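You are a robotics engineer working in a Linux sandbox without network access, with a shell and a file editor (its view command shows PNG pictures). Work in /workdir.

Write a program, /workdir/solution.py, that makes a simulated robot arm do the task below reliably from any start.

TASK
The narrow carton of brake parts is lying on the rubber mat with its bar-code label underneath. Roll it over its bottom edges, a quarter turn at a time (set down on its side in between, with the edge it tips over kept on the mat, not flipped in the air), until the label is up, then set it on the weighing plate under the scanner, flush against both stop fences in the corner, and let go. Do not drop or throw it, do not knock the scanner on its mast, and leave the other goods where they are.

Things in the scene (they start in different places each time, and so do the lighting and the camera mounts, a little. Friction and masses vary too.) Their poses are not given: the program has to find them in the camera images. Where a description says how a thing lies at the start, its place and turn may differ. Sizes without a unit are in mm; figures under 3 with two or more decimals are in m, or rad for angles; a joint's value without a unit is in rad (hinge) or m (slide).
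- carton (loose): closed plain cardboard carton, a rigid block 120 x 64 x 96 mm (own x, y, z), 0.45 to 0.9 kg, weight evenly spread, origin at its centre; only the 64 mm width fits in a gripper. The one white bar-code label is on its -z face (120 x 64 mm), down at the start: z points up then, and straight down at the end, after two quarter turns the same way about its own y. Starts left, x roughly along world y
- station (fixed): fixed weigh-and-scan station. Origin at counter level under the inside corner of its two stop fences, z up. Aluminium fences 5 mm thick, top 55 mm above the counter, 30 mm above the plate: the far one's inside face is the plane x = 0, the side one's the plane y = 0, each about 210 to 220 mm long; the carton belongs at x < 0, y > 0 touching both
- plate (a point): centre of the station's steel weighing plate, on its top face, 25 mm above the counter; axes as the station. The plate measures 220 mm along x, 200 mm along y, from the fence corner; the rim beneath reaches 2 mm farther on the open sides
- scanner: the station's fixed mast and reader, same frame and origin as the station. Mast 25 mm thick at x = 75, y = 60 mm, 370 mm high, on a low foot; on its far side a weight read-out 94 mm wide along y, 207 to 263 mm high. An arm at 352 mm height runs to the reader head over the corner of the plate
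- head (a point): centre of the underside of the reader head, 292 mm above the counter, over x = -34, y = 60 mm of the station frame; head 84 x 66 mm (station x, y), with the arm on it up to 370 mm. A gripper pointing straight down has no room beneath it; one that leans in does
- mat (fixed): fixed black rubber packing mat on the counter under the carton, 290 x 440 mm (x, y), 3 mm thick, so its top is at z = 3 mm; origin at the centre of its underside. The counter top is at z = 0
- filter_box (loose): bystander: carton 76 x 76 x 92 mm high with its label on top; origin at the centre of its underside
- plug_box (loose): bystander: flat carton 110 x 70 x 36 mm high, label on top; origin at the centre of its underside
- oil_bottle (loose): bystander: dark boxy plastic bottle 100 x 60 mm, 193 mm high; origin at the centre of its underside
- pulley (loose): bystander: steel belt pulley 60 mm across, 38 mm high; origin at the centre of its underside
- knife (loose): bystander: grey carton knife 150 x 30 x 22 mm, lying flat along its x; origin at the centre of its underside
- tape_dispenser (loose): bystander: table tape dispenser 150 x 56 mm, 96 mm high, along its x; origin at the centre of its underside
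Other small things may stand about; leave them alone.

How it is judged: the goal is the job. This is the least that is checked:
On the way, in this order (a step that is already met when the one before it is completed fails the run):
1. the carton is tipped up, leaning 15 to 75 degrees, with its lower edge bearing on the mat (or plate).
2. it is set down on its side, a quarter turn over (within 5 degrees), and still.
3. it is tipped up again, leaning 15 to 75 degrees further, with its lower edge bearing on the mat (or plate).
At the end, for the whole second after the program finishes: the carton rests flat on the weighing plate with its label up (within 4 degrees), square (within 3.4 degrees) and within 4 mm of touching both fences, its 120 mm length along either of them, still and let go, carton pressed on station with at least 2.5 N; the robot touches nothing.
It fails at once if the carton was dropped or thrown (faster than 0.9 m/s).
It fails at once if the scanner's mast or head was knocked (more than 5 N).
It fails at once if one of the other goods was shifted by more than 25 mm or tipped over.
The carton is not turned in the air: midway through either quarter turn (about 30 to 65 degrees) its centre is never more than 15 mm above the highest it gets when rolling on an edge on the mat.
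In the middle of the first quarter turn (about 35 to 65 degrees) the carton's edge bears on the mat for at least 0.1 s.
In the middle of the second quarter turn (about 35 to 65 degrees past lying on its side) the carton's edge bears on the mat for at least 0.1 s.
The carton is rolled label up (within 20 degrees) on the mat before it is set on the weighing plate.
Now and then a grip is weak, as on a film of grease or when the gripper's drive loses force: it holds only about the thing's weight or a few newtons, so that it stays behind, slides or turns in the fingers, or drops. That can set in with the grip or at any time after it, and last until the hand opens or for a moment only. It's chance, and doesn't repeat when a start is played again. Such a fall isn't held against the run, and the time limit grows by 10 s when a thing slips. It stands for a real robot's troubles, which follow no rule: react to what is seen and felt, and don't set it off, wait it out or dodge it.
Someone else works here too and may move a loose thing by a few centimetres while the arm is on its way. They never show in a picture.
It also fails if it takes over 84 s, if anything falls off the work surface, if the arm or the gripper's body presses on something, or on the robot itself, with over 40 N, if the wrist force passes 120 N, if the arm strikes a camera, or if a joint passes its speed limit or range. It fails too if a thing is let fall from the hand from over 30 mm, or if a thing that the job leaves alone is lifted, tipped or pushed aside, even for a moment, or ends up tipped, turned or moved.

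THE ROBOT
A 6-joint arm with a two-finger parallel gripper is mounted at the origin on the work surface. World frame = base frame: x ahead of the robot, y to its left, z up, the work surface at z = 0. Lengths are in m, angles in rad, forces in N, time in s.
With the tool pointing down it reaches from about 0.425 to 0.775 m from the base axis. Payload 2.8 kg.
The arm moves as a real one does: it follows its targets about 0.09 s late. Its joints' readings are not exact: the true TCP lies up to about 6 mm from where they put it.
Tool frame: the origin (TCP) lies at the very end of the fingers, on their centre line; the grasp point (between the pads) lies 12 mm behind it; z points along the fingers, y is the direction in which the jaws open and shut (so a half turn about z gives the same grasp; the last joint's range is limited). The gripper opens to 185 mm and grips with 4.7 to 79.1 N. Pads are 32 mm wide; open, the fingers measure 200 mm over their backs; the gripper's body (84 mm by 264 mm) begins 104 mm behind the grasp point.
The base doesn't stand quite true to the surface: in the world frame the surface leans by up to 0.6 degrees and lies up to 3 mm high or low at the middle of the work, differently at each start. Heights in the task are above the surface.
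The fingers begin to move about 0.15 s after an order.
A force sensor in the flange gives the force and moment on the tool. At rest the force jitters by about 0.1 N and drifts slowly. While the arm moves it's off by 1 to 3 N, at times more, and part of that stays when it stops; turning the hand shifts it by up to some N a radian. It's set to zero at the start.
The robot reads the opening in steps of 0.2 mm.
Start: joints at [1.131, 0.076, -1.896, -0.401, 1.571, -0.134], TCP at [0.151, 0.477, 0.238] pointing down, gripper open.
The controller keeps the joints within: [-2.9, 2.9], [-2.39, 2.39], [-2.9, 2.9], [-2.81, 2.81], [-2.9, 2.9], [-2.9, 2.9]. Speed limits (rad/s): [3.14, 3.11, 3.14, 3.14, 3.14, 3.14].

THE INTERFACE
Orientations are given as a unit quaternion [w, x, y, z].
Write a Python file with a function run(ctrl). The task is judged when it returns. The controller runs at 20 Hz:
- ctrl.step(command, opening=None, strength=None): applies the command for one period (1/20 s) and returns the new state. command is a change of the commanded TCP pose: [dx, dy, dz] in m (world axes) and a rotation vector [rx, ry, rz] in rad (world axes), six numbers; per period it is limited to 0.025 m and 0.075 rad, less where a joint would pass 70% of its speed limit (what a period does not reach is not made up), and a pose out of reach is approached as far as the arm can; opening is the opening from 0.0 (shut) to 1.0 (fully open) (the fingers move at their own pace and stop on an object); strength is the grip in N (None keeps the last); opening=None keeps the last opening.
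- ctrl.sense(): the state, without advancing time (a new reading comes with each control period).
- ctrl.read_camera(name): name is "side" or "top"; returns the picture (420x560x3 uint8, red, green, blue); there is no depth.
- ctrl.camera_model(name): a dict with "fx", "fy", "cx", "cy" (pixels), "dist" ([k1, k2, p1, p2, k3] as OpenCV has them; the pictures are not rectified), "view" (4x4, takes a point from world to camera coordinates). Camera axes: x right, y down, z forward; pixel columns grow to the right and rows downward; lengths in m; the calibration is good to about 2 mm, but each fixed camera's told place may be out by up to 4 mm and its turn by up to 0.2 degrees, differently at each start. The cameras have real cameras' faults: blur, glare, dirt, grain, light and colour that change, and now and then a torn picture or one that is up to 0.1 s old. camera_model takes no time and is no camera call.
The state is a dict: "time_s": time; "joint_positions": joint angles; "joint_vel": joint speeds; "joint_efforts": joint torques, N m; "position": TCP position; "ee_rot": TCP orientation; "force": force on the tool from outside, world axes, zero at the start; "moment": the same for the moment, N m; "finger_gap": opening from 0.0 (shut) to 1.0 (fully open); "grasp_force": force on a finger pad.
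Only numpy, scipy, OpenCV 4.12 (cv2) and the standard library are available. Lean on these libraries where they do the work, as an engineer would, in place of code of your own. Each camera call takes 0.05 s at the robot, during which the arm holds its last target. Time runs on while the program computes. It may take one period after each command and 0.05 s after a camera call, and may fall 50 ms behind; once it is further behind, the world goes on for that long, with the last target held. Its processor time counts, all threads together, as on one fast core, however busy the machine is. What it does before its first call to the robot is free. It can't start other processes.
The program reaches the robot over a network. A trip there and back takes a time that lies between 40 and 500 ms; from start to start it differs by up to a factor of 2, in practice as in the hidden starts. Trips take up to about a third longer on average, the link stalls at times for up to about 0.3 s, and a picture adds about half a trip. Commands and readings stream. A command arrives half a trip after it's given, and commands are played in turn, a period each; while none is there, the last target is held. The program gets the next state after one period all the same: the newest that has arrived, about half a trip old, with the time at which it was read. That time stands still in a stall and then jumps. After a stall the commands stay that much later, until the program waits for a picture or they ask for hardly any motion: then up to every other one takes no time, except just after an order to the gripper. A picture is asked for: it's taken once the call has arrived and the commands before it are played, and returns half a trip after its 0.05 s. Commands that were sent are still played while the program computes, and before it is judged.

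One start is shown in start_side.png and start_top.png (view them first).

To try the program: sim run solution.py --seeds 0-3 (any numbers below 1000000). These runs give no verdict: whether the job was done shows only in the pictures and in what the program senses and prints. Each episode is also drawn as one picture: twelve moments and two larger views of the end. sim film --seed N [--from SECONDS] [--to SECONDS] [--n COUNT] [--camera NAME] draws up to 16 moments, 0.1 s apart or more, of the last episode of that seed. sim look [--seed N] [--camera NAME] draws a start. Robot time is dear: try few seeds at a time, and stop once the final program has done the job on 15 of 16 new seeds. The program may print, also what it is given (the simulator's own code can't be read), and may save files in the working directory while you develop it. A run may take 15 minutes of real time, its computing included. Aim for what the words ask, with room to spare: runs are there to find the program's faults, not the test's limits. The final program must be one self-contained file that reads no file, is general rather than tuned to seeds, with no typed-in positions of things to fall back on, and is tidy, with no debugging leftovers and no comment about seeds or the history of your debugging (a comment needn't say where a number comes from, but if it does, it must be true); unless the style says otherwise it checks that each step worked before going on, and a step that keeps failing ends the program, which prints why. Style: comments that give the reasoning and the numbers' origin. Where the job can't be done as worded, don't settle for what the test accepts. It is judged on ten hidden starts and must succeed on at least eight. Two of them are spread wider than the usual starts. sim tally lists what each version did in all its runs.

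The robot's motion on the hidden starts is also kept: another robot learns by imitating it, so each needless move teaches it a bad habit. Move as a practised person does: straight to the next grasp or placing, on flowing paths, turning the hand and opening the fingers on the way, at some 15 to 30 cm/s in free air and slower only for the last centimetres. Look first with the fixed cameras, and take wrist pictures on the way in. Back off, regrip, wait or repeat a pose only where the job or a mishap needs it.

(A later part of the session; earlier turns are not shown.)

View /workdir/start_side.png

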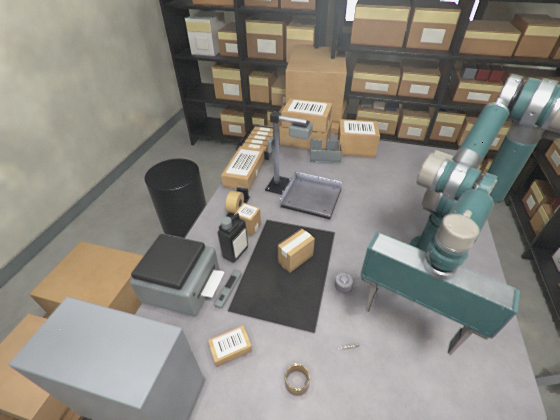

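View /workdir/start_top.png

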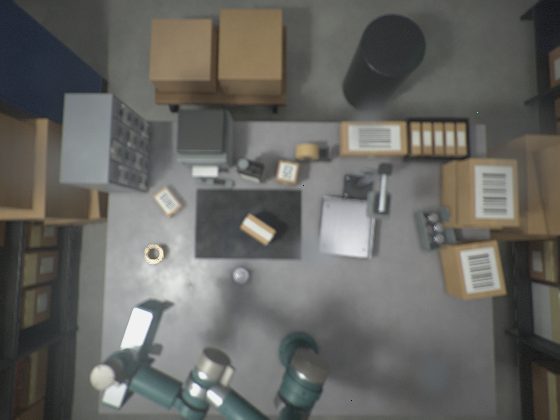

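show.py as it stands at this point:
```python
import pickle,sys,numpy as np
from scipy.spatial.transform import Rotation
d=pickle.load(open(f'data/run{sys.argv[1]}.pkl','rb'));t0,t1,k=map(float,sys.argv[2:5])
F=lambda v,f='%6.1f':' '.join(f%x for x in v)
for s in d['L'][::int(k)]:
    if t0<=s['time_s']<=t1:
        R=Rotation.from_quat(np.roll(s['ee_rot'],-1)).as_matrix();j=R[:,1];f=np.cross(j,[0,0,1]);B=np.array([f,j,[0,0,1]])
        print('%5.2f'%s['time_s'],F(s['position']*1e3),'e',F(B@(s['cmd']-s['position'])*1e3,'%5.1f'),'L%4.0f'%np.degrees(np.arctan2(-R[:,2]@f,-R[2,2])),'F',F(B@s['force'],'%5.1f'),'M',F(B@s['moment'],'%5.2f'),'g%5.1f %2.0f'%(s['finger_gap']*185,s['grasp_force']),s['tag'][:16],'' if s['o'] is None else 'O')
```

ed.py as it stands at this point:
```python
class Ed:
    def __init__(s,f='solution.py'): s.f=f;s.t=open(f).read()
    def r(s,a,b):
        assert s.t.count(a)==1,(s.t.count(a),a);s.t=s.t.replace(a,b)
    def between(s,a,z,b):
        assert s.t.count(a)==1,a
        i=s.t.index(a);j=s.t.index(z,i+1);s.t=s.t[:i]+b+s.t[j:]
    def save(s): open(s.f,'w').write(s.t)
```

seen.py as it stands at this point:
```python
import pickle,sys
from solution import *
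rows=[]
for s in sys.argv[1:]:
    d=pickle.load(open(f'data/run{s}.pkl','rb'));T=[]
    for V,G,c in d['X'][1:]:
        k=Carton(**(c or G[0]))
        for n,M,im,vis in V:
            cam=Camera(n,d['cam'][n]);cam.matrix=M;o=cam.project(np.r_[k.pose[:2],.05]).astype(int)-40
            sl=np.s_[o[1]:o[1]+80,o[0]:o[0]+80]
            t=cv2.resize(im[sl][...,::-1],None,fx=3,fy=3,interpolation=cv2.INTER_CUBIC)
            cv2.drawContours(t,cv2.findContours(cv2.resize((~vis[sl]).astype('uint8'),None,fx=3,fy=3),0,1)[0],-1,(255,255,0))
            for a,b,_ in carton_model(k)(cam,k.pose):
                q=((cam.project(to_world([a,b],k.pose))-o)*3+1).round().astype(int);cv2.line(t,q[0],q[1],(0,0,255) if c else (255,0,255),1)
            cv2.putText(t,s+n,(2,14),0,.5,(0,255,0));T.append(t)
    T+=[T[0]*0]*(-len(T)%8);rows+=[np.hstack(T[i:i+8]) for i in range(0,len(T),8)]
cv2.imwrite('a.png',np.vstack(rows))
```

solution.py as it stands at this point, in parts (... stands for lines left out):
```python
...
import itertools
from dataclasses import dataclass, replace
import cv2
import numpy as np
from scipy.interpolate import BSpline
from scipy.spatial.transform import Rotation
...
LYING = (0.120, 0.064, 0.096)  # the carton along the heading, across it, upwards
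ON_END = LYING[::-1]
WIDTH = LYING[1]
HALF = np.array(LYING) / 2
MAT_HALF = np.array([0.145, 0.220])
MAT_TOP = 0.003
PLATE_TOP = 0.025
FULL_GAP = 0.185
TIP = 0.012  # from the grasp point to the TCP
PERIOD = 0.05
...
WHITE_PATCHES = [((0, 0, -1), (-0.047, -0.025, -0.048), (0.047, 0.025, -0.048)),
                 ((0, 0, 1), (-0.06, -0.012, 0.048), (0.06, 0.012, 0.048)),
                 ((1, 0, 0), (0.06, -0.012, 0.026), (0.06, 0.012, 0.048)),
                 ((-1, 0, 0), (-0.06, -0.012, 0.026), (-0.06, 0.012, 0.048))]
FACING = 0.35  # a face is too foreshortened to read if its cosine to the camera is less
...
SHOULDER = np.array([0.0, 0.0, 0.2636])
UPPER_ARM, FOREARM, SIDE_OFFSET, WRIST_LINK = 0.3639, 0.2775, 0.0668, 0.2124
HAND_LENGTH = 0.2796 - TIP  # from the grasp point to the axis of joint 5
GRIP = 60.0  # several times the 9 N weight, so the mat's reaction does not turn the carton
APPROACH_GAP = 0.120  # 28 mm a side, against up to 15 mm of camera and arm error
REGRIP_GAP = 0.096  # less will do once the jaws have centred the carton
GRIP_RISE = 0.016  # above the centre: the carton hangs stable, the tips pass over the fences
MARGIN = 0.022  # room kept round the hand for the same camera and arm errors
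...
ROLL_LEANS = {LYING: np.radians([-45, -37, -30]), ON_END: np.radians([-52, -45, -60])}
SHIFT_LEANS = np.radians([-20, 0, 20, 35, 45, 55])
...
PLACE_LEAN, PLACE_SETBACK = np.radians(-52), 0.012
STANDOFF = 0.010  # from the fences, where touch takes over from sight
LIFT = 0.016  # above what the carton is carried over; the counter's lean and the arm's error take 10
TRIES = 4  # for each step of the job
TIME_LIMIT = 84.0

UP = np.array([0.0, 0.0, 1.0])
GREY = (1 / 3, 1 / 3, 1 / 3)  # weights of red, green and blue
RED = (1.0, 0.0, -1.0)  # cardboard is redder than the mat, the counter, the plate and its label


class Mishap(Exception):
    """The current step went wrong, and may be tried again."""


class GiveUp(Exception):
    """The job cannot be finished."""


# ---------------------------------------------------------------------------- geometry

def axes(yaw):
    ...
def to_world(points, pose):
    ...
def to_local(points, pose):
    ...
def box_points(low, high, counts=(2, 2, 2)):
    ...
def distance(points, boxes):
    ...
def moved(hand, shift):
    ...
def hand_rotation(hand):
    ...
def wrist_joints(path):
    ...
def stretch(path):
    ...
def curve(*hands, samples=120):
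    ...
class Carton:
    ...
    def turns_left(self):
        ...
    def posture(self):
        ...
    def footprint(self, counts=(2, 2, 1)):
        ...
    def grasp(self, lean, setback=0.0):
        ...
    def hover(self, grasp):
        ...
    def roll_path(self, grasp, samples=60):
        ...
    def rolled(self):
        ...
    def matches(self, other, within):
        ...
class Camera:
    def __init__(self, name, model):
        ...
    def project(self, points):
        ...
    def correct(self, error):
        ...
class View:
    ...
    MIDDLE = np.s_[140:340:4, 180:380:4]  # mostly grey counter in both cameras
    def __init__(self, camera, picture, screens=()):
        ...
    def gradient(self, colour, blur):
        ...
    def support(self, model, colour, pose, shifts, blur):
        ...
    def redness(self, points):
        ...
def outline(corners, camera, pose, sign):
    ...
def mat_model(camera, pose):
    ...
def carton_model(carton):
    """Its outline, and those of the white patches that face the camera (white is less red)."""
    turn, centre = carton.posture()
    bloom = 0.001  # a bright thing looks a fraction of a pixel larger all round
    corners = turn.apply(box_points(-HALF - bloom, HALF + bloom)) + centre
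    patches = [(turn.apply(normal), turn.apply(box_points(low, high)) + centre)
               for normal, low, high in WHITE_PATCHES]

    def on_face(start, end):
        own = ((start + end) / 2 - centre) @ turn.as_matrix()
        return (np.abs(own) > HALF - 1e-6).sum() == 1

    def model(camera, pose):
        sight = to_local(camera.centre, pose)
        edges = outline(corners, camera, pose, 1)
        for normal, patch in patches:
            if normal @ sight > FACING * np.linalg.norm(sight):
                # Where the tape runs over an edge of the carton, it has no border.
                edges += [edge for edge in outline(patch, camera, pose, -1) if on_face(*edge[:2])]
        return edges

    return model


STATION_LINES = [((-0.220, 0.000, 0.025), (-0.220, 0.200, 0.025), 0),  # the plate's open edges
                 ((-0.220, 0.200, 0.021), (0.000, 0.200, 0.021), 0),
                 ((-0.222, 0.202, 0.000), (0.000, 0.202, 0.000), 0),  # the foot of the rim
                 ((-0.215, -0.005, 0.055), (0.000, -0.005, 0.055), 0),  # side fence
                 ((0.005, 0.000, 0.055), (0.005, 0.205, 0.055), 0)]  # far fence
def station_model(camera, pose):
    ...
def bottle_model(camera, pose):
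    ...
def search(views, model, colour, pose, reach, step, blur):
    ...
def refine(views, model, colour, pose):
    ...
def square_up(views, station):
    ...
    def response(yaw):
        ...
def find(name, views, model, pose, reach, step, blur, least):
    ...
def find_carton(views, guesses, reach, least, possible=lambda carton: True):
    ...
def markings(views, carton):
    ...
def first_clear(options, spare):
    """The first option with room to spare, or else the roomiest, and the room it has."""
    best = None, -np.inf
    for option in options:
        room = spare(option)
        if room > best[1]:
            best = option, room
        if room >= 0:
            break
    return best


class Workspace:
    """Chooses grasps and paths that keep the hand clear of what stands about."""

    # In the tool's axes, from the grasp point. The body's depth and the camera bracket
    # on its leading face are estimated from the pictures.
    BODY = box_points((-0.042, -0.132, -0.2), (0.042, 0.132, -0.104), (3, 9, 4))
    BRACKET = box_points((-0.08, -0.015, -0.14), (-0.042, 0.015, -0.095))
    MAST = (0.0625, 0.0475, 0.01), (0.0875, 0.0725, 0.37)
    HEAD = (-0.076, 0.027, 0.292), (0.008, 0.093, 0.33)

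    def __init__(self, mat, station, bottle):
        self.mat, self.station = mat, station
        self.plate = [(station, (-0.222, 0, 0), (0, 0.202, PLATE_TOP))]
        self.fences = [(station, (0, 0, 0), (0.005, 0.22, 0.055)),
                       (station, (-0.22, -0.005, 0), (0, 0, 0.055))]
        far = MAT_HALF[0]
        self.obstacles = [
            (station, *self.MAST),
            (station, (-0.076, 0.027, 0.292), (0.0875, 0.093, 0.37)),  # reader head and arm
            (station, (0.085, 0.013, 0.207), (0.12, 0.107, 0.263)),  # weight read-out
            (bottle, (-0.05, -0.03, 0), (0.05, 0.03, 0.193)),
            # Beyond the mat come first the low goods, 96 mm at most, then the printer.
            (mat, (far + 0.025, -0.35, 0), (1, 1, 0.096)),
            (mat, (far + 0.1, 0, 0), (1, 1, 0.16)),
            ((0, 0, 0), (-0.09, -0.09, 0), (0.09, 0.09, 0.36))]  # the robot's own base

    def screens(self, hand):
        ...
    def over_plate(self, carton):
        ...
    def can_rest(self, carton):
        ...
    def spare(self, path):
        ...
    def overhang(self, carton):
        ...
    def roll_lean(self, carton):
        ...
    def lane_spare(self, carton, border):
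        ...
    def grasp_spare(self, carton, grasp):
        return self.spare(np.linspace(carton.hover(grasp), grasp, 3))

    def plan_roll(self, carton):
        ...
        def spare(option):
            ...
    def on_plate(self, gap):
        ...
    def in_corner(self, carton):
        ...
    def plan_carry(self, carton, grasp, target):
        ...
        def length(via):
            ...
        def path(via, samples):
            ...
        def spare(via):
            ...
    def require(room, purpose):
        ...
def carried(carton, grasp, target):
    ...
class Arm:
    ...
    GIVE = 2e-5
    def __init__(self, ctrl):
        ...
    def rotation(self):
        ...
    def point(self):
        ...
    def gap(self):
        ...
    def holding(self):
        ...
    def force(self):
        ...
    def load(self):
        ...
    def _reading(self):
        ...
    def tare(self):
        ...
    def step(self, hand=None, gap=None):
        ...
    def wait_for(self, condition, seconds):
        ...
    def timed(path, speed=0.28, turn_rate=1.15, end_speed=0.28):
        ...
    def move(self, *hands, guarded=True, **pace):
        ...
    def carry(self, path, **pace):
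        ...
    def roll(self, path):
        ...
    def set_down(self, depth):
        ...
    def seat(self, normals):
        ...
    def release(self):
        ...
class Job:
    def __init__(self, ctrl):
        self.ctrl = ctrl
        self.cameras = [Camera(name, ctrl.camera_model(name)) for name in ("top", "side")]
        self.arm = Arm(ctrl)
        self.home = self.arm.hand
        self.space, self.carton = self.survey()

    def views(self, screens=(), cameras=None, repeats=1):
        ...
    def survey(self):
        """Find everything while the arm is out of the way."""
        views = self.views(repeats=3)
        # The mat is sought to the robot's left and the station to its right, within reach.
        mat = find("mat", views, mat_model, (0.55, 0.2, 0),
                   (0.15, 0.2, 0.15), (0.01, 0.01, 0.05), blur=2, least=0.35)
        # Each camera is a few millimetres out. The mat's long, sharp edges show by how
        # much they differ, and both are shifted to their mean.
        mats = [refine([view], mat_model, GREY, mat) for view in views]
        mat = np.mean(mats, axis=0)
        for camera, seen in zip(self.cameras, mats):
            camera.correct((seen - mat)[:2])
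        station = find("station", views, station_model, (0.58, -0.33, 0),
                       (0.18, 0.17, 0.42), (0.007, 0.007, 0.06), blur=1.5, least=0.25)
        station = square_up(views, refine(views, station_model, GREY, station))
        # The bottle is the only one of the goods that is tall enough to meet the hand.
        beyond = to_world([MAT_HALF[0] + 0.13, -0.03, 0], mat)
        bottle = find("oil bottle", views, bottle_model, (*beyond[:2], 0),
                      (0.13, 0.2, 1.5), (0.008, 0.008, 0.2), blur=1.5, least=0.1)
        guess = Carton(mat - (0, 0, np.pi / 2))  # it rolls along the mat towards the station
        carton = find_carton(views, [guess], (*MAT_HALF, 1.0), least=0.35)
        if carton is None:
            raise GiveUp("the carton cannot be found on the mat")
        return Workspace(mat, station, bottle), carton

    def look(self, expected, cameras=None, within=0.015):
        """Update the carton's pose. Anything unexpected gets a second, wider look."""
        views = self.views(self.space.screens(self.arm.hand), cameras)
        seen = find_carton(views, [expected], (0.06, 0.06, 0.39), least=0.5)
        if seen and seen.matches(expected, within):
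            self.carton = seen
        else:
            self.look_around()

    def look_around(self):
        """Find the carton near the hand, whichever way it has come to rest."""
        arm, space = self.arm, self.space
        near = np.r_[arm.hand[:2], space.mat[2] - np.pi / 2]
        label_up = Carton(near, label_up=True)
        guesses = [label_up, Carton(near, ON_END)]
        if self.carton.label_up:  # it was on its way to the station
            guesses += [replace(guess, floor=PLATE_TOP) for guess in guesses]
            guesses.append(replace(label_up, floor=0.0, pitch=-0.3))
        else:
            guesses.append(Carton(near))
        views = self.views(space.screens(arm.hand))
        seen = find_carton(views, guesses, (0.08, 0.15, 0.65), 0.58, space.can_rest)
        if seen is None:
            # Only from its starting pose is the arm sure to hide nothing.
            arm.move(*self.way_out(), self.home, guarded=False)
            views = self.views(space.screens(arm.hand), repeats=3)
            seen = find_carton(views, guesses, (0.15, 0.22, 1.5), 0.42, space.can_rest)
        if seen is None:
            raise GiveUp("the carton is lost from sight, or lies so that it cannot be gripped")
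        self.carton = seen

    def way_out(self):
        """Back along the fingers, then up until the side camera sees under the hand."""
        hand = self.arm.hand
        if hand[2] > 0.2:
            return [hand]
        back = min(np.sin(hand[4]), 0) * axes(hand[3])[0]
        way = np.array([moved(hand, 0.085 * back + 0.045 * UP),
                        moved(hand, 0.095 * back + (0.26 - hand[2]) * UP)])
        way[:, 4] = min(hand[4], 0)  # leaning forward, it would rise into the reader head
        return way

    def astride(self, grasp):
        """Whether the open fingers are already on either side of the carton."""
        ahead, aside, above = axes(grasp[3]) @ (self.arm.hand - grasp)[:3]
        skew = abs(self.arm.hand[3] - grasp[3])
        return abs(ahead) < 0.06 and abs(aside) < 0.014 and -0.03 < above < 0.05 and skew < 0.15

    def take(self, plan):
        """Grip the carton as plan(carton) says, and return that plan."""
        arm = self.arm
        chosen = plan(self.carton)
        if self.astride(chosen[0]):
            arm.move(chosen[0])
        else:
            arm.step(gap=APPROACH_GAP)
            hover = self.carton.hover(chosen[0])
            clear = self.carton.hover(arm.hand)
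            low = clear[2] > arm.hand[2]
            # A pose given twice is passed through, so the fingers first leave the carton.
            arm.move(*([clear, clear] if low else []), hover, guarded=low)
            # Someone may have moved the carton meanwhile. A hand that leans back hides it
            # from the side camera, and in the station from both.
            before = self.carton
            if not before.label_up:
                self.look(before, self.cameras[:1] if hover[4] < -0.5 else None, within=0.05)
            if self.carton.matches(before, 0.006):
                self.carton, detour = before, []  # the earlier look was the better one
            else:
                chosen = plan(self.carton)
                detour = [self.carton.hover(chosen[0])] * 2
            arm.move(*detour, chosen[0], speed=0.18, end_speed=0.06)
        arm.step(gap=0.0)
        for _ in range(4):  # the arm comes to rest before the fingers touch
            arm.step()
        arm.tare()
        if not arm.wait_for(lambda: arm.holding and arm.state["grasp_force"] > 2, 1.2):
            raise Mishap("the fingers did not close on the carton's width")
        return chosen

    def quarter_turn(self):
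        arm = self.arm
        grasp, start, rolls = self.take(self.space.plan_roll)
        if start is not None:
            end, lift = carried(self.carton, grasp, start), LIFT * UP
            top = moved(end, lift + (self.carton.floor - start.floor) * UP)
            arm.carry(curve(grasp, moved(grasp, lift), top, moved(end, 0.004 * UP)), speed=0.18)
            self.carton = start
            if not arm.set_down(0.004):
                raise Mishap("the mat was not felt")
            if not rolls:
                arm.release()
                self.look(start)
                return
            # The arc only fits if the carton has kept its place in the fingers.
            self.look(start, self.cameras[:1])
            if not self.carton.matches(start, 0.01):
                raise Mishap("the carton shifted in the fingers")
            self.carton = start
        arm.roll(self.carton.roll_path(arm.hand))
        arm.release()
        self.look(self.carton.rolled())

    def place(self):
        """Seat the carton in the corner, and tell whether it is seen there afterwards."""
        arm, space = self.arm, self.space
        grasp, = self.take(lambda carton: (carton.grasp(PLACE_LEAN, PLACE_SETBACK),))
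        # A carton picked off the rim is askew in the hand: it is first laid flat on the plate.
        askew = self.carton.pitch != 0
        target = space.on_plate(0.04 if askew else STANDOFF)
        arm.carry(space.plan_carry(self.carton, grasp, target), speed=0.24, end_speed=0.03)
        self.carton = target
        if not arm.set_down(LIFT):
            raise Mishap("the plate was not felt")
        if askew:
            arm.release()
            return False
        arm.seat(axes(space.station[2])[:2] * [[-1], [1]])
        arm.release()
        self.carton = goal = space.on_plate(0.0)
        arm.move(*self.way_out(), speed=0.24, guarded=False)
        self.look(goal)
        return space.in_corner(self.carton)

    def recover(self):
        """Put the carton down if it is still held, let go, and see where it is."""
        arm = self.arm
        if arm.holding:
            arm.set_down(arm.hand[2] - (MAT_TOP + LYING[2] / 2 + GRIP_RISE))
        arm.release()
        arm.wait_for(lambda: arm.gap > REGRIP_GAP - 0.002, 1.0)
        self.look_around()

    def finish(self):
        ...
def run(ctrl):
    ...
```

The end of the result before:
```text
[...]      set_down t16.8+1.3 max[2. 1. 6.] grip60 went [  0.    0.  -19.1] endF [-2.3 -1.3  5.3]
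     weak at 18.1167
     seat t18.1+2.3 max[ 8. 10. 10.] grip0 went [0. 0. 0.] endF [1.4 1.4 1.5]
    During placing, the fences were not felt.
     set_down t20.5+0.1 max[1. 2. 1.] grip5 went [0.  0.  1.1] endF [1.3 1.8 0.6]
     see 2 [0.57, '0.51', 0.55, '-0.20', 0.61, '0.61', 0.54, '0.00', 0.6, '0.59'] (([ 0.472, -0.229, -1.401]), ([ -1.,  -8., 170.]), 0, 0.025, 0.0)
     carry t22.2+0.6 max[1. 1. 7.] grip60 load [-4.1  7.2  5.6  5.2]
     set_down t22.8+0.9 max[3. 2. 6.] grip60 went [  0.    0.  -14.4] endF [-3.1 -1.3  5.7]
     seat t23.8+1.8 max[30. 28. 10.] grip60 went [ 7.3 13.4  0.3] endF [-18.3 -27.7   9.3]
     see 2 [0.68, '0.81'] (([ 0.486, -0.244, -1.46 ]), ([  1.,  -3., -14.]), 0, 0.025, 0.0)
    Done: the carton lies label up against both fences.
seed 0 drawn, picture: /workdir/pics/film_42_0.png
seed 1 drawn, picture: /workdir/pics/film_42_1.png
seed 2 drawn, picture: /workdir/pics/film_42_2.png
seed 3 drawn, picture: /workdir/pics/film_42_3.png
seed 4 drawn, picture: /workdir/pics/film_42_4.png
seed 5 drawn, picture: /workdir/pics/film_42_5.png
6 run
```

```bash
cd /workdir; python3 show.py 1 5.4 14 3 | cut -c1-120; python3 seen.py 1 2 3 4 5
```

View /workdir/a.png

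```text
 5.50  464.7  153.9   59.9 e   0.7  -0.9  -1.4 L -45 F  -5.5   5.7   7.7 M  0.30  0.52  0.18 g 64.0 16 wait_for<take 
 5.65  464.8  153.8   59.8 e  -1.1  -1.0   3.4 L -45 F  -7.7   1.6   2.2 M  0.11  1.29  0.14 g 64.0  5 carry<quarter_tu 
 5.80  461.2  153.0   60.4 e -21.9   1.4  11.1 L -45 F  -2.2   0.7  -6.0 M -0.08  1.85 -0.11 g 64.0  5 carry<quarter_tu 
 5.95  464.1  171.6   70.3 e -29.6  -0.1   3.8 L -45 F  -4.8   0.1  -3.6 M  0.08  1.79  0.05 g 64.0  5 carry<quarter_tu 
 6.10  468.2  198.7   75.3 e -20.0  -1.5  -0.4 L -45 F  -5.6   0.5   0.7 M  0.01  1.07  0.01 g 64.7  0 set_down<recover 
 6.25  469.5  216.8   75.4 e  -1.9  -1.4  -0.5 L -45 F  -7.2   1.0   1.4 M  0.08  1.13  0.04 g 64.5  0 wait_for<release 
 6.40  468.3  217.0   75.1 e  -1.8  -0.2  -0.2 L -45 F  -5.2   0.6   1.1 M  0.04  1.10  0.02 g 74.8  0 wait_for<release 
 6.55  468.2  217.8   75.2 e  -1.0  -0.0  -0.4 L -45 F  -6.0   1.5   1.1 M  0.03  1.10 -0.00 g 94.3  0 wait_for<recover 
 7.38  468.4  219.3   75.8 e   5.8  -0.4  -4.0 L -45 F  -5.8   1.6   1.2 M  0.04  1.09  0.00 g 95.9  0 move<take 
 7.53  468.5  216.8   72.0 e  20.4  -1.3 -10.4 L -45 F  -7.1   0.8   2.4 M  0.05  1.15  0.04 g 95.9  0 move<take 
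 7.67  464.3  199.6   60.1 e   8.2   1.9  -1.6 L -45 F  -4.1   1.6   0.6 M  0.03  1.07 -0.00 g 95.9  0 move<take 
 7.83  464.3  193.1   57.5 e   1.7   1.4   1.0 L -45 F  -6.1   0.8   1.8 M  0.03  1.09  0.01 g 95.9  0 take<quarter_tur 
 7.97  465.9  193.2   59.1 e   1.9  -0.1  -0.6 L -45 F  -5.2   1.9   1.4 M  0.03  1.07 -0.00 g 87.0  0 wait_for<take 
 8.12  466.8  192.4   59.9 e   1.2  -1.1  -1.4 L -45 F  -7.4   2.6   0.9 M  0.11  1.44  0.17 g 63.8 60 wait_for<take 
 8.28  466.6  192.2   59.9 e  -0.3  -0.9   3.4 L -45 F  -6.6   2.1  -0.8 M  0.25  1.69  0.21 g 63.8 60 carry<quarter_tu 
 8.43  463.4  190.9   62.3 e -20.5   2.2  10.2 L -45 F  -2.6   0.0  -6.1 M -0.10  1.81 -0.12 g 63.8 60 carry<quarter_tu 
 8.57  467.2  208.7   73.9 e -29.0   0.2   0.6 L -45 F  -4.8   2.2  -3.4 M  0.07  1.75  0.05 g 63.8 60 carry<quarter_tu 
 8.72  470.3  236.0   77.3 e -28.1  -0.3  -4.0 L -45 F  -5.4   1.5  -4.3 M  0.03  1.93 -0.00 g 63.8 60 carry<quarter_tu 
 8.88  472.1  262.2   75.3 e -22.0   0.1  -8.3 L -45 F  -5.3   1.0  -3.4 M  0.00  1.94 -0.02 g 63.8 60 carry<quarter_tu 
 9.03  474.3  282.0   69.1 e  -4.2  -1.6  -6.6 L -45 F  -6.5   1.9  -4.0 M  0.08  2.11  0.05 g 63.8 60 carry<quarter_tu 
 9.18  472.5  284.2   63.1 e  -2.1   0.2  -2.4 L -45 F  -5.4   2.0  -3.3 M  0.04  2.01 -0.01 g 63.8 60 set_down<quarter 
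 9.32  472.4  284.6   61.9 e  -1.6   0.4  -3.0 L -45 F  -6.2   1.3  -2.8 M  0.05  1.96  0.00 g 63.8 60 set_down<quarter 
 9.47  473.0  286.0   60.2 e  -0.3  -0.3  -3.0 L -45 F  -5.5   1.2  -2.4 M -0.10  1.72 -0.05 g 63.8 60 set_down<quarter 
 9.77  473.2  286.1   59.9 e  -0.2  -0.5   0.0 L -45 F   2.5  -7.0  21.5 M -2.70 -3.57 -1.31 g 63.8 60 set_down<recover 
 9.92  473.2  286.1   60.0 e  -0.2  -0.5   0.0 L -45 F   1.6  -6.1  20.6 M -2.42 -3.25 -1.10 g 63.8 60 wait_for<release 
10.07  473.2  286.4   59.9 e   0.1  -0.5   0.1 L -45 F  -5.4   1.5   1.0 M  0.01  1.11 -0.03 g 74.1  0 wait_for<release 
10.22  473.3  286.8   60.1 e   0.5  -0.6  -0.1 L -45 F  -5.4   2.4   1.6 M  0.05  1.09  0.01 g 94.3  0 wait_for<recover 
10.87  472.8  286.5   60.1 e  -2.2  -0.5  -0.7 L -45 F  -5.6   2.2   1.2 M  0.06  1.10  0.00 g 95.9  0 move<take 
11.02  473.0  289.8   62.3 e  -2.7  -1.3  -3.8 L -45 F  -5.6   1.8   1.5 M  0.04  1.06  0.00 g 95.9  0 move<take 
11.17  473.0  293.9   61.7 e   1.2  -1.3  -3.2 L -45 F  -5.4   1.9   1.4 M  0.03  1.11  0.00 g 95.9  0 take<quarter_tur 
11.32  472.2  293.7   60.1 e   1.0  -0.5  -1.6 L -45 F  -5.3   1.7   1.2 M  0.03  1.09 -0.01 g 92.9  0 take<quarter_tur 
11.47  472.1  293.7   59.9 e   0.9  -0.4  -1.3 L -45 F  -5.1   2.1   1.2 M  0.05  1.08  0.01 g 68.0  0 wait_for<take 
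11.62  472.5  293.6   60.1 e   1.3  -0.7  -1.5 L -45 F  -4.8   3.7   6.7 M  0.25 -0.07  0.29 g 63.8 60 roll<quarter_tur 
11.77  472.8  293.9   59.9 e   5.9  -1.0   1.5 L -44 F   0.1  -3.3  21.4 M -1.92 -4.29 -1.18 g 63.8 60 roll<quarter_tur 
11.92  472.8  292.0   61.9 e  11.3  -1.2   4.4 L -40 F  -8.1   1.0  14.4 M -0.44 -1.97 -0.13 g 63.8 60 roll<quarter_tur 
12.07  472.9  285.1   68.4 e  12.2  -1.4   2.0 L -33 F  -8.3   0.7  16.9 M -0.61 -1.61 -0.25 g 63.8 60 roll<quarter_tur 
12.22  473.2  277.9   73.7 e  13.2  -1.8   0.3 L -26 F  -9.2  -3.4  25.8 M -1.84 -2.08 -0.79 g 63.8 60 roll<quarter_tur 
12.37  473.6  270.6   78.0 e  14.3  -2.5  -1.0 L -20 F  -8.5  -6.2  29.3 M -2.54 -1.81 -0.85 g 63.8 60 roll<quarter_tur 
12.52  473.8  262.4   81.7 e  14.8  -3.1  -2.2 L -13 F  -6.0 -10.3  39.0 M -3.81 -2.23 -0.87 g 63.8 60 roll<quarter_tur 
12.67  473.9  253.3   84.6 e  14.6  -3.8  -3.2 L  -6 F  -1.8 -10.8  42.7 M -4.48 -2.25 -0.54 g 63.8 60 roll<quarter_tur 
12.82  474.0  243.7   86.6 e  13.9  -4.4  -4.1 L   1 F   2.0  -8.8  39.8 M -4.02 -1.81 -0.04 g 63.8 60 roll<quarter_tur 
12.97  474.1  233.8   87.4 e  12.9  -4.9  -5.1 L   8 F   5.0  -6.9  37.2 M -3.15 -1.38  0.33 g 63.8 60 roll<quarter_tur 
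13.12  473.7  223.5   87.5 e  11.3  -4.9  -6.7 L  14 F   2.1   5.3  10.6 M  1.10 -0.83 -0.23 g 63.8 60 roll<quarter_tur 
13.27  473.9  214.1   85.9 e  10.0  -5.0  -8.7 L  21 F   7.6   2.2  19.1 M -0.37 -1.20  0.10 g 63.8 60 roll<quarter_tur 
13.42  474.4  204.9   82.9 e   8.9  -5.7  -9.0 L  28 F  24.3 -14.5  44.7 M -5.15 -1.22  2.40 g 63.8 60 roll<quarter_tur 
13.57  472.8  196.4   80.2 e   0.4  -4.1   3.4 L  33 F   2.2   5.7  -3.7 M  1.06 -0.68 -0.68 g 63.8 60 wait_for<release 
13.72  470.5  197.1   84.0 e   1.0  -1.8  -0.4 L  34 F  -0.2   1.4  -2.8 M  0.03 -0.79 -0.03 g 66.8  0 wait_for<release 
13.87  469.7  197.4   84.3 e   1.3  -1.0  -0.7 L  34 F  -0.4   1.9  -3.8 M -0.03 -0.88 -0.02 g 90.8  0 wait_for<recover
```

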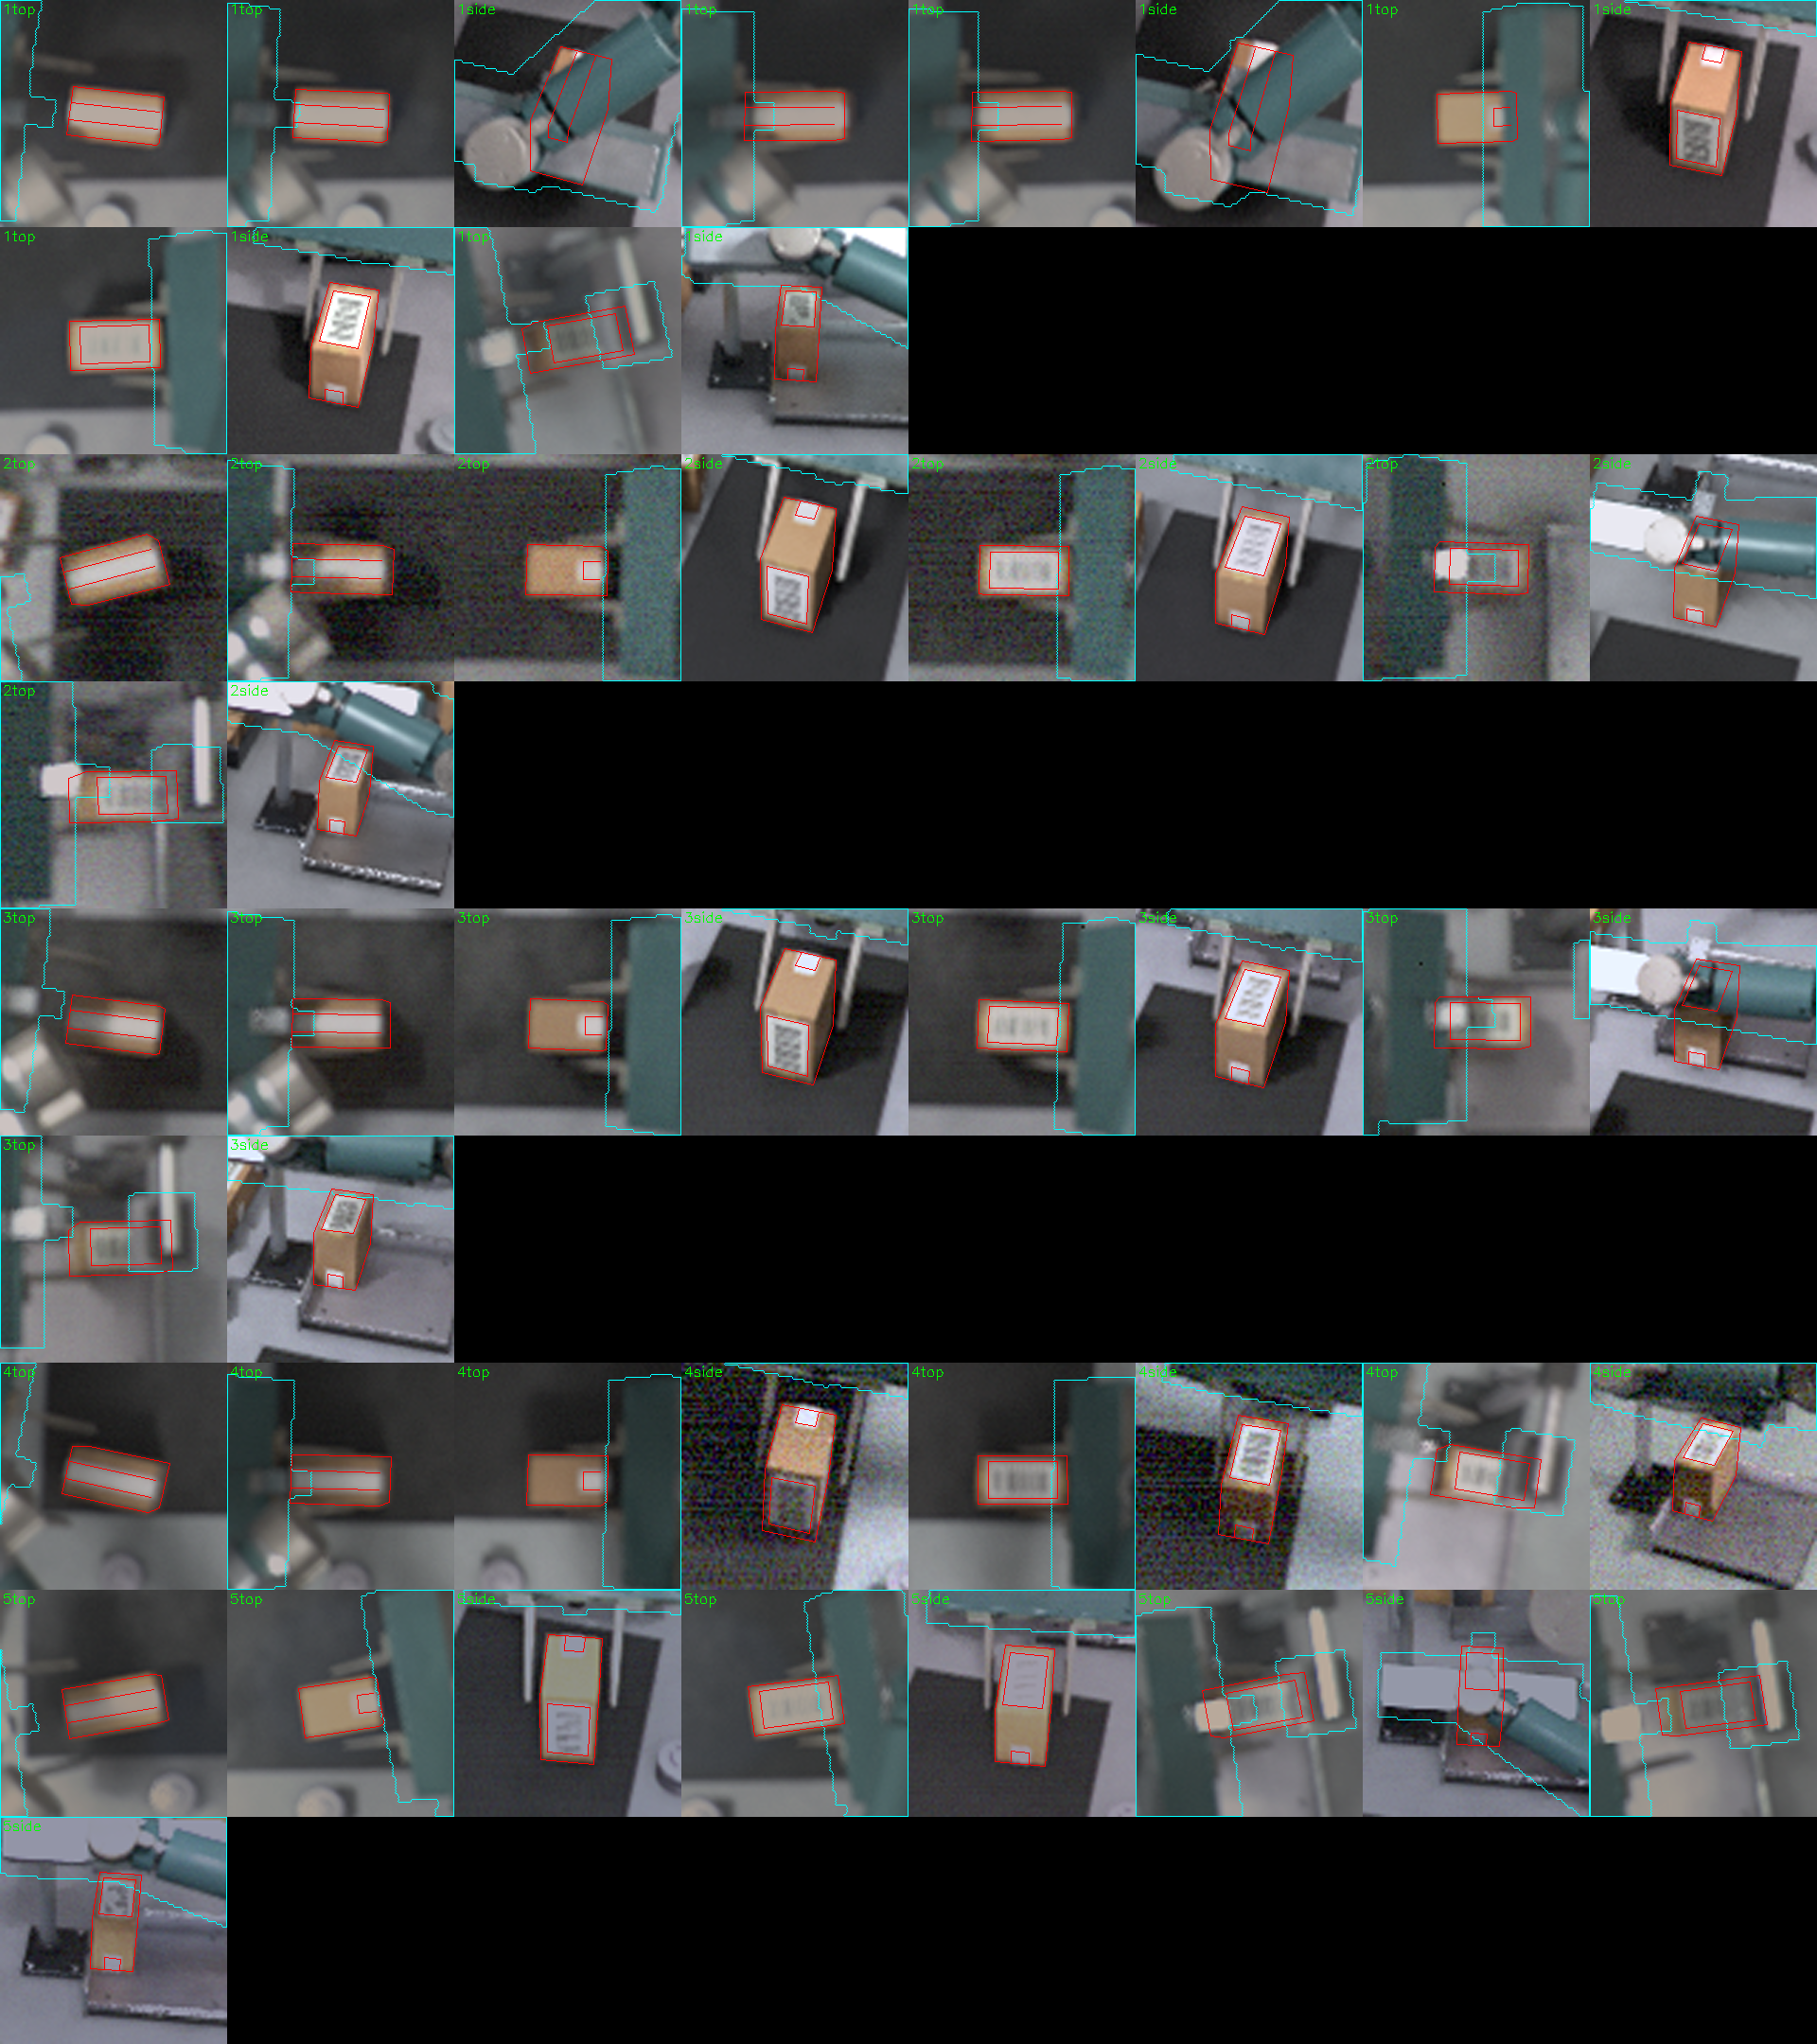

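```bash
cd /workdir; cat > re2.txt <<'E'
import pickle,sys,time
from solution import *
O={}
for s in sys.argv[1:]:
    d=pickle.load(open(f'data/run{s}.pkl','rb'))
    for i,(V,G,c) in enumerate(d['X']):
        if len(G)>1 or i==0 or c is None: continue
        vs=[]
        for n,M,im,vis in V:
            cam=Camera(n,d['cam'][n]);cam.matrix=M;v=View(cam,im);v.rgb=im.astype('f')/110;v.visible=vis.astype('f');vs.append(v)
        g=Carton(**G[0]);m=carton_model(g);p,e=search(vs,m,RED,g.pose,(.06,.06,.3),(.006,.006,.13),1.5);p=refine(vs,m,RED,p)
        O.setdefault((len(vs),i>1,g.turns_left,g.floor),[]).append('%s:%.2f(%.0f,%.0f,%.0f)'%(s,(e+markings(vs,replace(g,pose=p)))/2,*(p-g.pose)*1e3))
for k in O:print(k,*O[k])
E
S="0 1 2 3 4 5 6 11 15 22 30 31 32 33"; python3 - $S < re2.txt
python3 - <<'E'
from ed import Ed
e=Ed()
e.r('''    """Its outline, and those of the white patches that face the camera (white is less red)."""''','''    """The outlines of the whole, of its well-lit top, and of the white patches in view."""''')
e.r("        edges = outline(corners, camera, pose, 1)\n","        edges = outline(corners, camera, pose, 1) + outline(top, camera, pose, 1)\n")
e.r("    patches = [(turn","    top = corners[corners[:, 2] > centre[2]]\n    patches = [(turn")
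e.r("(-0.08, -0.015, -0.14), (-0.042, 0.015, -0.095)","(-0.085, -0.015, -0.17), (-0.042, 0.015, -0.12)")
e.r("    def __init__(self, mat, station, bottle):\n        self.mat, self.station = mat, station","    def __init__(self, mat, station, bottle, home):\n        self.mat, self.station, self.home = mat, station, home")
e.r("        return self.spare(np.linspace(carton.hover(grasp), grasp, 3))",'''        """Room on the last part of the way in."""
        hover = carton.hover(grasp)
        return self.spare([*np.linspace(self.home, hover, 16)[-5:], (hover + grasp) / 2, grasp])''')
e.r("Workspace(mat, station, bottle)","Workspace(mat, station, bottle, self.arm.hand)")
e.r("        self.home = self.arm.hand\n","")
e.between("    def look(self","        label_up = Carton",'''    def glance(self, expected, cameras=None):
        """The carton, if it is seen near where and lying as it is expected."""
        views = self.views(self.space.screens(self.arm.hand), cameras)
        return find_carton(views, [expected], (0.06, 0.06, 0.39), FAIR_FIT)

    def look(self, expected, cameras=None, within=0.015):
        """Update the carton's pose. Anything unexpected gets a second, wider look."""
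        seen = self.glance(expected, cameras)
        if seen and seen.matches(expected, within):
            self.carton = seen
        else:
            self.look_around()

    def look_around(self):
        """Find the carton near the hand, whichever way it has come to rest."""
        arm, space = self.arm, self.space
        near = arm.hand[[0, 1, 3]]
''')
e.r("(0.08, 0.15, 0.65), 0.58,","(0.1, 0.16, 0.52), GOOD_FIT,")
e.r("(0.15, 0.22, 1.5), 0.42,","(0.15, 0.22, 1.5), FAIR_FIT,")
e.r("least=0.35)\n        if carton","FAIR_FIT)\n        if carton")
e.r("\n\n\nclass Mishap","\nFAIR_FIT, GOOD_FIT = 0.4, 0.55  # the carton's true pose scores 0.55 to 0.85\n\n\nclass Mishap")
e.r("arm.move(*self.way_out(), self.home,","arm.move(*self.way_out(VIEW_HEIGHT), space.home,")
e.r("arm.move(*self.way_out(), speed","arm.move(*self.way_out(VIEW_HEIGHT), speed")
e.r("TRIES = 4","VIEW_HEIGHT = 0.26  # from here up, the side camera sees the plate's corner under the hand\nTRIES = 4")
e.between("    def way_out","    def astride",'''    def way_out(self, height):
        """Two poses that lead back and then up, away from the carton and the scanner."""
        hand = self.arm.hand
        rise = max(height - hand[2], 0)
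        back = min(np.sin(hand[4]), 0) * min(rise, 0.09) * axes(hand[3])[0]
        way = np.array([moved(hand, back + min(rise, 0.045) * UP), moved(hand, back + rise * UP)])
        way[:, 4] = min(hand[4], 0)  # leaning forward, the wrist would rise into the reader head
        return list(way)

''')
e.between("            clear = self.carton.hover","        arm.step(gap=0.0)",'''            if arm.hand[2] < hover[2] - 0.005:
                # A pose given twice is passed through, so the fingers first leave the carton.
                back, clear = self.way_out(hover[2])
                arm.move(back, clear, clear, hover)
            else:
                arm.move(hover, guarded=False)  # the force sensor's error is learnt on this move
            # Someone may have moved the carton meanwhile. A hand that leans back hides it
            # from the side camera, and in the station from both.
            before = self.carton
            if not before.label_up:
                self.look(before, self.cameras[:1] if hover[4] < -0.5 else None, within=0.05)
            if self.carton.matches(before, 0.006) and np.allclose(arm.hand, hover):
                self.carton, detour = before, []  # the earlier look was the better one
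            else:
                chosen = plan(self.carton)
                detour = [self.carton.hover(chosen[0])] * 2
            arm.move(*detour, chosen[0], speed=0.18, end_speed=0.06)
''')
e.r('''            self.look(start, self.cameras[:1])
            if not self.carton.matches(start, 0.01):
                raise Mishap("the carton shifted in the fingers")
            self.carton = start
''','''            seen = self.glance(start, self.cameras[:1])
            if seen and not seen.matches(start, 0.015):
                raise Mishap("the carton shifted in the fingers")
''')
e.r('''        arm.wait_for(lambda: arm.gap > REGRIP_GAP - 0.002, 1.0)
''','''        arm.wait_for(lambda: arm.gap > REGRIP_GAP - 0.002, 1.0)
        if arm.hand[4] < -0.3:  # leaning back, it hides too much of the carton
            arm.move(*self.way_out(VIEW_HEIGHT if self.carton.label_up else 0.16), guarded=False)
''')
e.save()
E
echo; python3 - $S < re2.txt
cat > mc.txt <<'E'
from solution import *
import collections
np.set_printoptions(precision=3,suppress=True)
r=np.random.default_rng(0);C=collections.Counter();home=np.array([.15,.476,.25,-1.876,0])
for i in range(300):
    st=r.uniform([.46,-.42,-.26],[.68,-.24,.26]);b=r.uniform([.705,.15,.6],[.76,.23,1.5]);p=r.uniform([.41,.12,-2.27],[.61,.37,-.87])
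    w=Workspace(np.array([.515,.211,0]),st,b,home);c=Carton(p);k=''
    try:
        while c.turns_left:
            g,s,ro=w.plan_roll(c);c=s or c;k+='s'*(s is not None)+'r'*ro
            if ro:c=c.rolled()
            c.pose=c.pose+r.normal(0,[.003,.003,.015])
            if len(k)>8:break
        g=c.grasp(PLACE_LEAN,PLACE_SETBACK);P=w.plan_carry(c,g,w.on_plate(STANDOFF))
        f=min(distance(Carton(np.r_[h[:2]+.012*axes(h[3])[0,:2],h[3]],floor=h[2]-.064).footprint((13,7,1)),w.fences+w.plate).min() for h in P)
        if w.spare(P)<-.005 or f<.006:print('tight',w.spare(P),f,st,c.pose)
    except GiveUp as x: k+='X';print(k,x,st,b,p)
    C[k]+=1
print(C)
E
OMP_NUM_THREADS=1 python3 - < mc.txt
```

```text
(1, False, 2, 0.003) 0:0.81(-1,-1,-7) 1:0.78(1,0,-14) 2:0.75(18,-6,14) 3:0.80(-14,20,0) 4:0.84(0,0,-14) 5:0.81(-1,1,-7) 6:0.73(0,-2,-33) 11:0.81(0,1,-40) 22:0.84(1,1,21) 31:0.72(0,18,-26) 32:0.83(1,2,0) 33:0.87(18,6,-7)
(1, True, 2, 0.003) 0:0.82(-2,-1,0) 1:0.82(-1,11,-19) 2:0.73(8,0,-7) 3:0.79(2,-3,14) 4:0.84(1,-1,-21)
(2, True, 1, 0.003) 0:0.85(2,-4,-7) 2:0.80(6,-2,-7) 3:0.78(-2,-1,-14) 4:0.63(-1,2,0) 5:0.71(-3,-3,-33) 6:0.75(0,-8,7) 11:0.80(-4,2,14) 15:0.81(-5,2,14) 22:0.79(-4,-3,0) 30:0.76(-4,-2,33) 31:0.72(0,-4,14) 32:0.85(-1,-1,-7) 33:0.84(-1,-3,7)
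(2, True, 0, 0.003) 0:0.80(2,-1,0) 1:0.75(-3,2,0) 2:0.73(6,3,7) 3:0.72(-1,2,0) 4:0.55(2,-4,14) 5:0.66(2,2,-19) 6:0.69(1,-5,-7) 11:0.73(-1,3,7) 15:0.75(-2,1,14) 22:0.78(-4,-1,-21) 30:0.74(0,1,7) 31:0.70(1,-3,7) 32:0.80(1,3,7) 33:0.78(-2,2,-7)
(2, True, 0, 0.025) 0:0.77(-2,6,7) 1:0.76(-2,0,-21) 2:0.76(-0,-2,26) 3:0.72(-0,0,19) 4:0.62(-1,0,19) 5:0.75(1,-3,-14) 6:0.70(-2,-6,-7) 11:0.65(-1,-2,21) 15:0.74(-2,-1,61) 15:0.73(-1,16,54) 22:0.78(-1,-3,14) 30:0.60(0,-8,7) 31:0.66(0,-1,40) 32:0.74(-1,0,7) 33:0.78(-2,3,7)
(2, False, 2, 0.003) 15:0.83(0,1,-7) 30:0.72(-0,-2,0)
(2, True, 2, 0.003) 15:0.82(-2,1,-14) 30:0.79(0,1,47)

(1, False, 2, 0.003) 0:0.79(-1,0,-14) 1:0.78(0,-1,-14) 2:0.74(17,-7,21) 3:0.79(-14,19,0) 4:0.83(1,2,-14) 5:0.82(0,0,0) 6:0.72(0,-2,-40) 11:0.80(0,1,-47) 22:0.83(1,1,26) 31:0.71(-0,19,-40) 32:0.83(1,1,-7) 33:0.85(18,6,-7)
(1, True, 2, 0.003) 0:0.80(-2,0,0) 1:0.81(-2,-3,-14) 2:0.71(8,1,0) 3:0.77(2,2,-21) 4:0.82(2,1,-21)
(2, True, 1, 0.003) 0:0.85(2,-3,0) 2:0.79(6,-1,-7) 3:0.78(-2,0,-14) 4:0.65(-1,-1,0) 5:0.71(-3,-2,-26) 6:0.76(0,-8,7) 11:0.80(-4,2,7) 15:0.82(-5,2,7) 22:0.80(-4,-3,-7) 30:0.78(-4,-2,26) 31:0.73(-1,-2,7) 32:0.84(-1,-1,-7) 33:0.85(-1,-3,7)
(2, True, 0, 0.003) 0:0.77(2,0,-7) 1:0.74(-4,3,7) 2:0.69(6,4,0) 3:0.67(-1,2,-7) 4:0.52(2,-4,14) 5:0.63(1,2,-21) 6:0.64(-1,-5,-7) 11:0.70(-2,4,14) 15:0.72(-3,2,0) 22:0.75(-4,0,-14) 30:0.73(0,2,0) 31:0.67(0,-1,0) 32:0.77(0,3,0) 33:0.75(-2,3,-14)
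(2, True, 0, 0.025) 0:0.69(-3,9,0) 1:0.73(-2,3,-7) 2:0.67(-2,7,40) 3:0.66(-2,5,19) 4:0.57(-1,3,21) 5:0.70(0,3,-14) 6:0.66(-3,1,0) 11:0.60(0,9,21) 15:0.68(-2,4,47) 15:0.67(-2,22,61) 22:0.72(-2,3,7) 30:0.55(-1,-4,7) 31:0.57(-1,11,33) 32:0.69(-2,3,7) 33:0.73(-2,6,7)
(2, False, 2, 0.003) 15:0.82(0,1,-7) 30:0.71(-0,-1,0)
(2, True, 2, 0.003) 15:0.81(-2,2,-21) 30:0.78(0,-1,26)
srrX there is no room to carry the carton into the station [ 0.463 -0.265  0.25 ] [0.758 0.162 1.475] [ 0.588  0.326 -1.598]
srrX there is no room to carry the carton into the station [ 0.497 -0.349  0.213] [0.736 0.196 0.775] [ 0.515  0.251 -2.145]
X there is no room to roll the carton [ 0.53  -0.386  0.09 ] [0.716 0.196 1.142] [ 0.602  0.138 -1.57 ]
srrX there is no room to carry the carton into the station [ 0.46  -0.286  0.183] [0.713 0.206 1.339] [ 0.606  0.331 -1.676]
srrX there is no room to carry the carton into the station [ 0.469 -0.385  0.231] [0.714 0.218 1.34 ] [ 0.488  0.237 -1.116]
tight -0.016359151132808884 0.009999999999999955 [ 0.496 -0.262  0.205] [ 0.499  0.092 -1.57 ]
srrX there is no room to carry the carton into the station [ 0.463 -0.342  0.136] [0.739 0.176 1.246] [ 0.507  0.37  -1.184]
tight -0.007517832761230213 0.009999999999999962 [ 0.503 -0.28   0.192] [ 0.488  0.078 -1.587]
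srrX there is no room to carry the carton into the station [ 0.478 -0.362  0.222] [0.731 0.222 1.014] [ 0.561  0.241 -1.278]
srrX there is no room to carry the carton into the station [ 0.468 -0.242  0.165] [0.712 0.218 0.832] [ 0.459  0.313 -1.21 ]
rrX there is no room to carry the carton into the station [ 0.518 -0.395  0.244] [0.753 0.22  1.029] [ 0.417  0.306 -1.164]
srrX there is no room to carry the carton into the station [ 0.486 -0.38   0.212] [0.748 0.186 1.473] [ 0.475  0.268 -1.985]
srrX there is no room to carry the carton into the station [ 0.477 -0.308  0.206] [0.725 0.178 0.836] [ 0.472  0.137 -1.563]
srrX there is no room to carry the carton into the station [ 0.473 -0.303  0.188] [0.756 0.189 0.963] [ 0.417  0.236 -1.36 ]
srrX there is no room to carry the carton into the station [ 0.472 -0.317  0.14 ] [0.736 0.23  1.132] [ 0.494  0.194 -1.383]
X there is no room to roll the carton [ 0.583 -0.309  0.189] [0.735 0.218 1.263] [ 0.609  0.205 -1.548]
srrX there is no room to carry the carton into the station [ 0.486 -0.3    0.168] [0.751 0.183 0.794] [ 0.444  0.333 -1.803]
srrX there is no room to carry the carton into the station [ 0.475 -0.398  0.243] [0.757 0.177 0.693] [ 0.532  0.23  -0.937]
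X there is no room to roll the carton [ 0.492 -0.269 -0.109] [0.706 0.209 1.465] [ 0.589  0.129 -1.623]
rrX there is no room to carry the carton into the station [ 0.467 -0.372  0.189] [0.744 0.171 1.095] [ 0.49   0.296 -1.649]
srrX there is no room to carry the carton into the station [ 0.483 -0.332  0.196] [0.759 0.177 0.957] [ 0.541  0.216 -1.002]
srrX there is no room to carry the carton into the station [ 0.467 -0.309  0.193] [0.708 0.195 0.656] [ 0.575  0.313 -2.061]
srrX there is no room to carry the carton into the station [ 0.494 -0.384  0.245] [0.722 0.153 0.997] [ 0.527  0.293 -2.269]
srrX there is no room to carry the carton into the station [ 0.48  -0.29   0.233] [0.745 0.198 0.851] [ 0.481  0.127 -1.89 ]
tight -0.01523190863944384 0.009999999999999957 [ 0.49  -0.27   0.186] [ 0.513  0.098 -1.598]
srrX there is no room to carry the carton into the station [ 0.505 -0.286  0.23 ] [0.707 0.156 1.28 ] [ 0.497  0.157 -1.126]
tight -0.006962434947057693 0.009999999999999957 [ 0.524 -0.277  0.239] [ 0.505  0.104 -1.665]
X there is no room to roll the carton [ 0.505 -0.273  0.144] [0.727 0.185 0.893] [ 0.576  0.16  -1.548]
tight -0.006658171778728662 0.008959622636153873 [ 0.489 -0.394  0.125] [ 0.541  0.106 -1.145]
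srrX there is no room to carry the carton into the station [ 0.462 -0.348  0.165] [0.758 0.17  1.457] [ 0.504  0.132 -2.249]
srrX there is no room to carry the carton into the station [ 0.481 -0.321  0.2  ] [0.733 0.168 0.967] [ 0.607  0.294 -1.017]
tight -0.009799219404058458 0.007832512029375942 [ 0.461 -0.386  0.091] [ 0.448  0.072 -1.63 ]
Counter({'srr': 244, 'rr': 26, 'srrX': 20, 'X': 4, 'ssrr': 4, 'rrX': 2})
```

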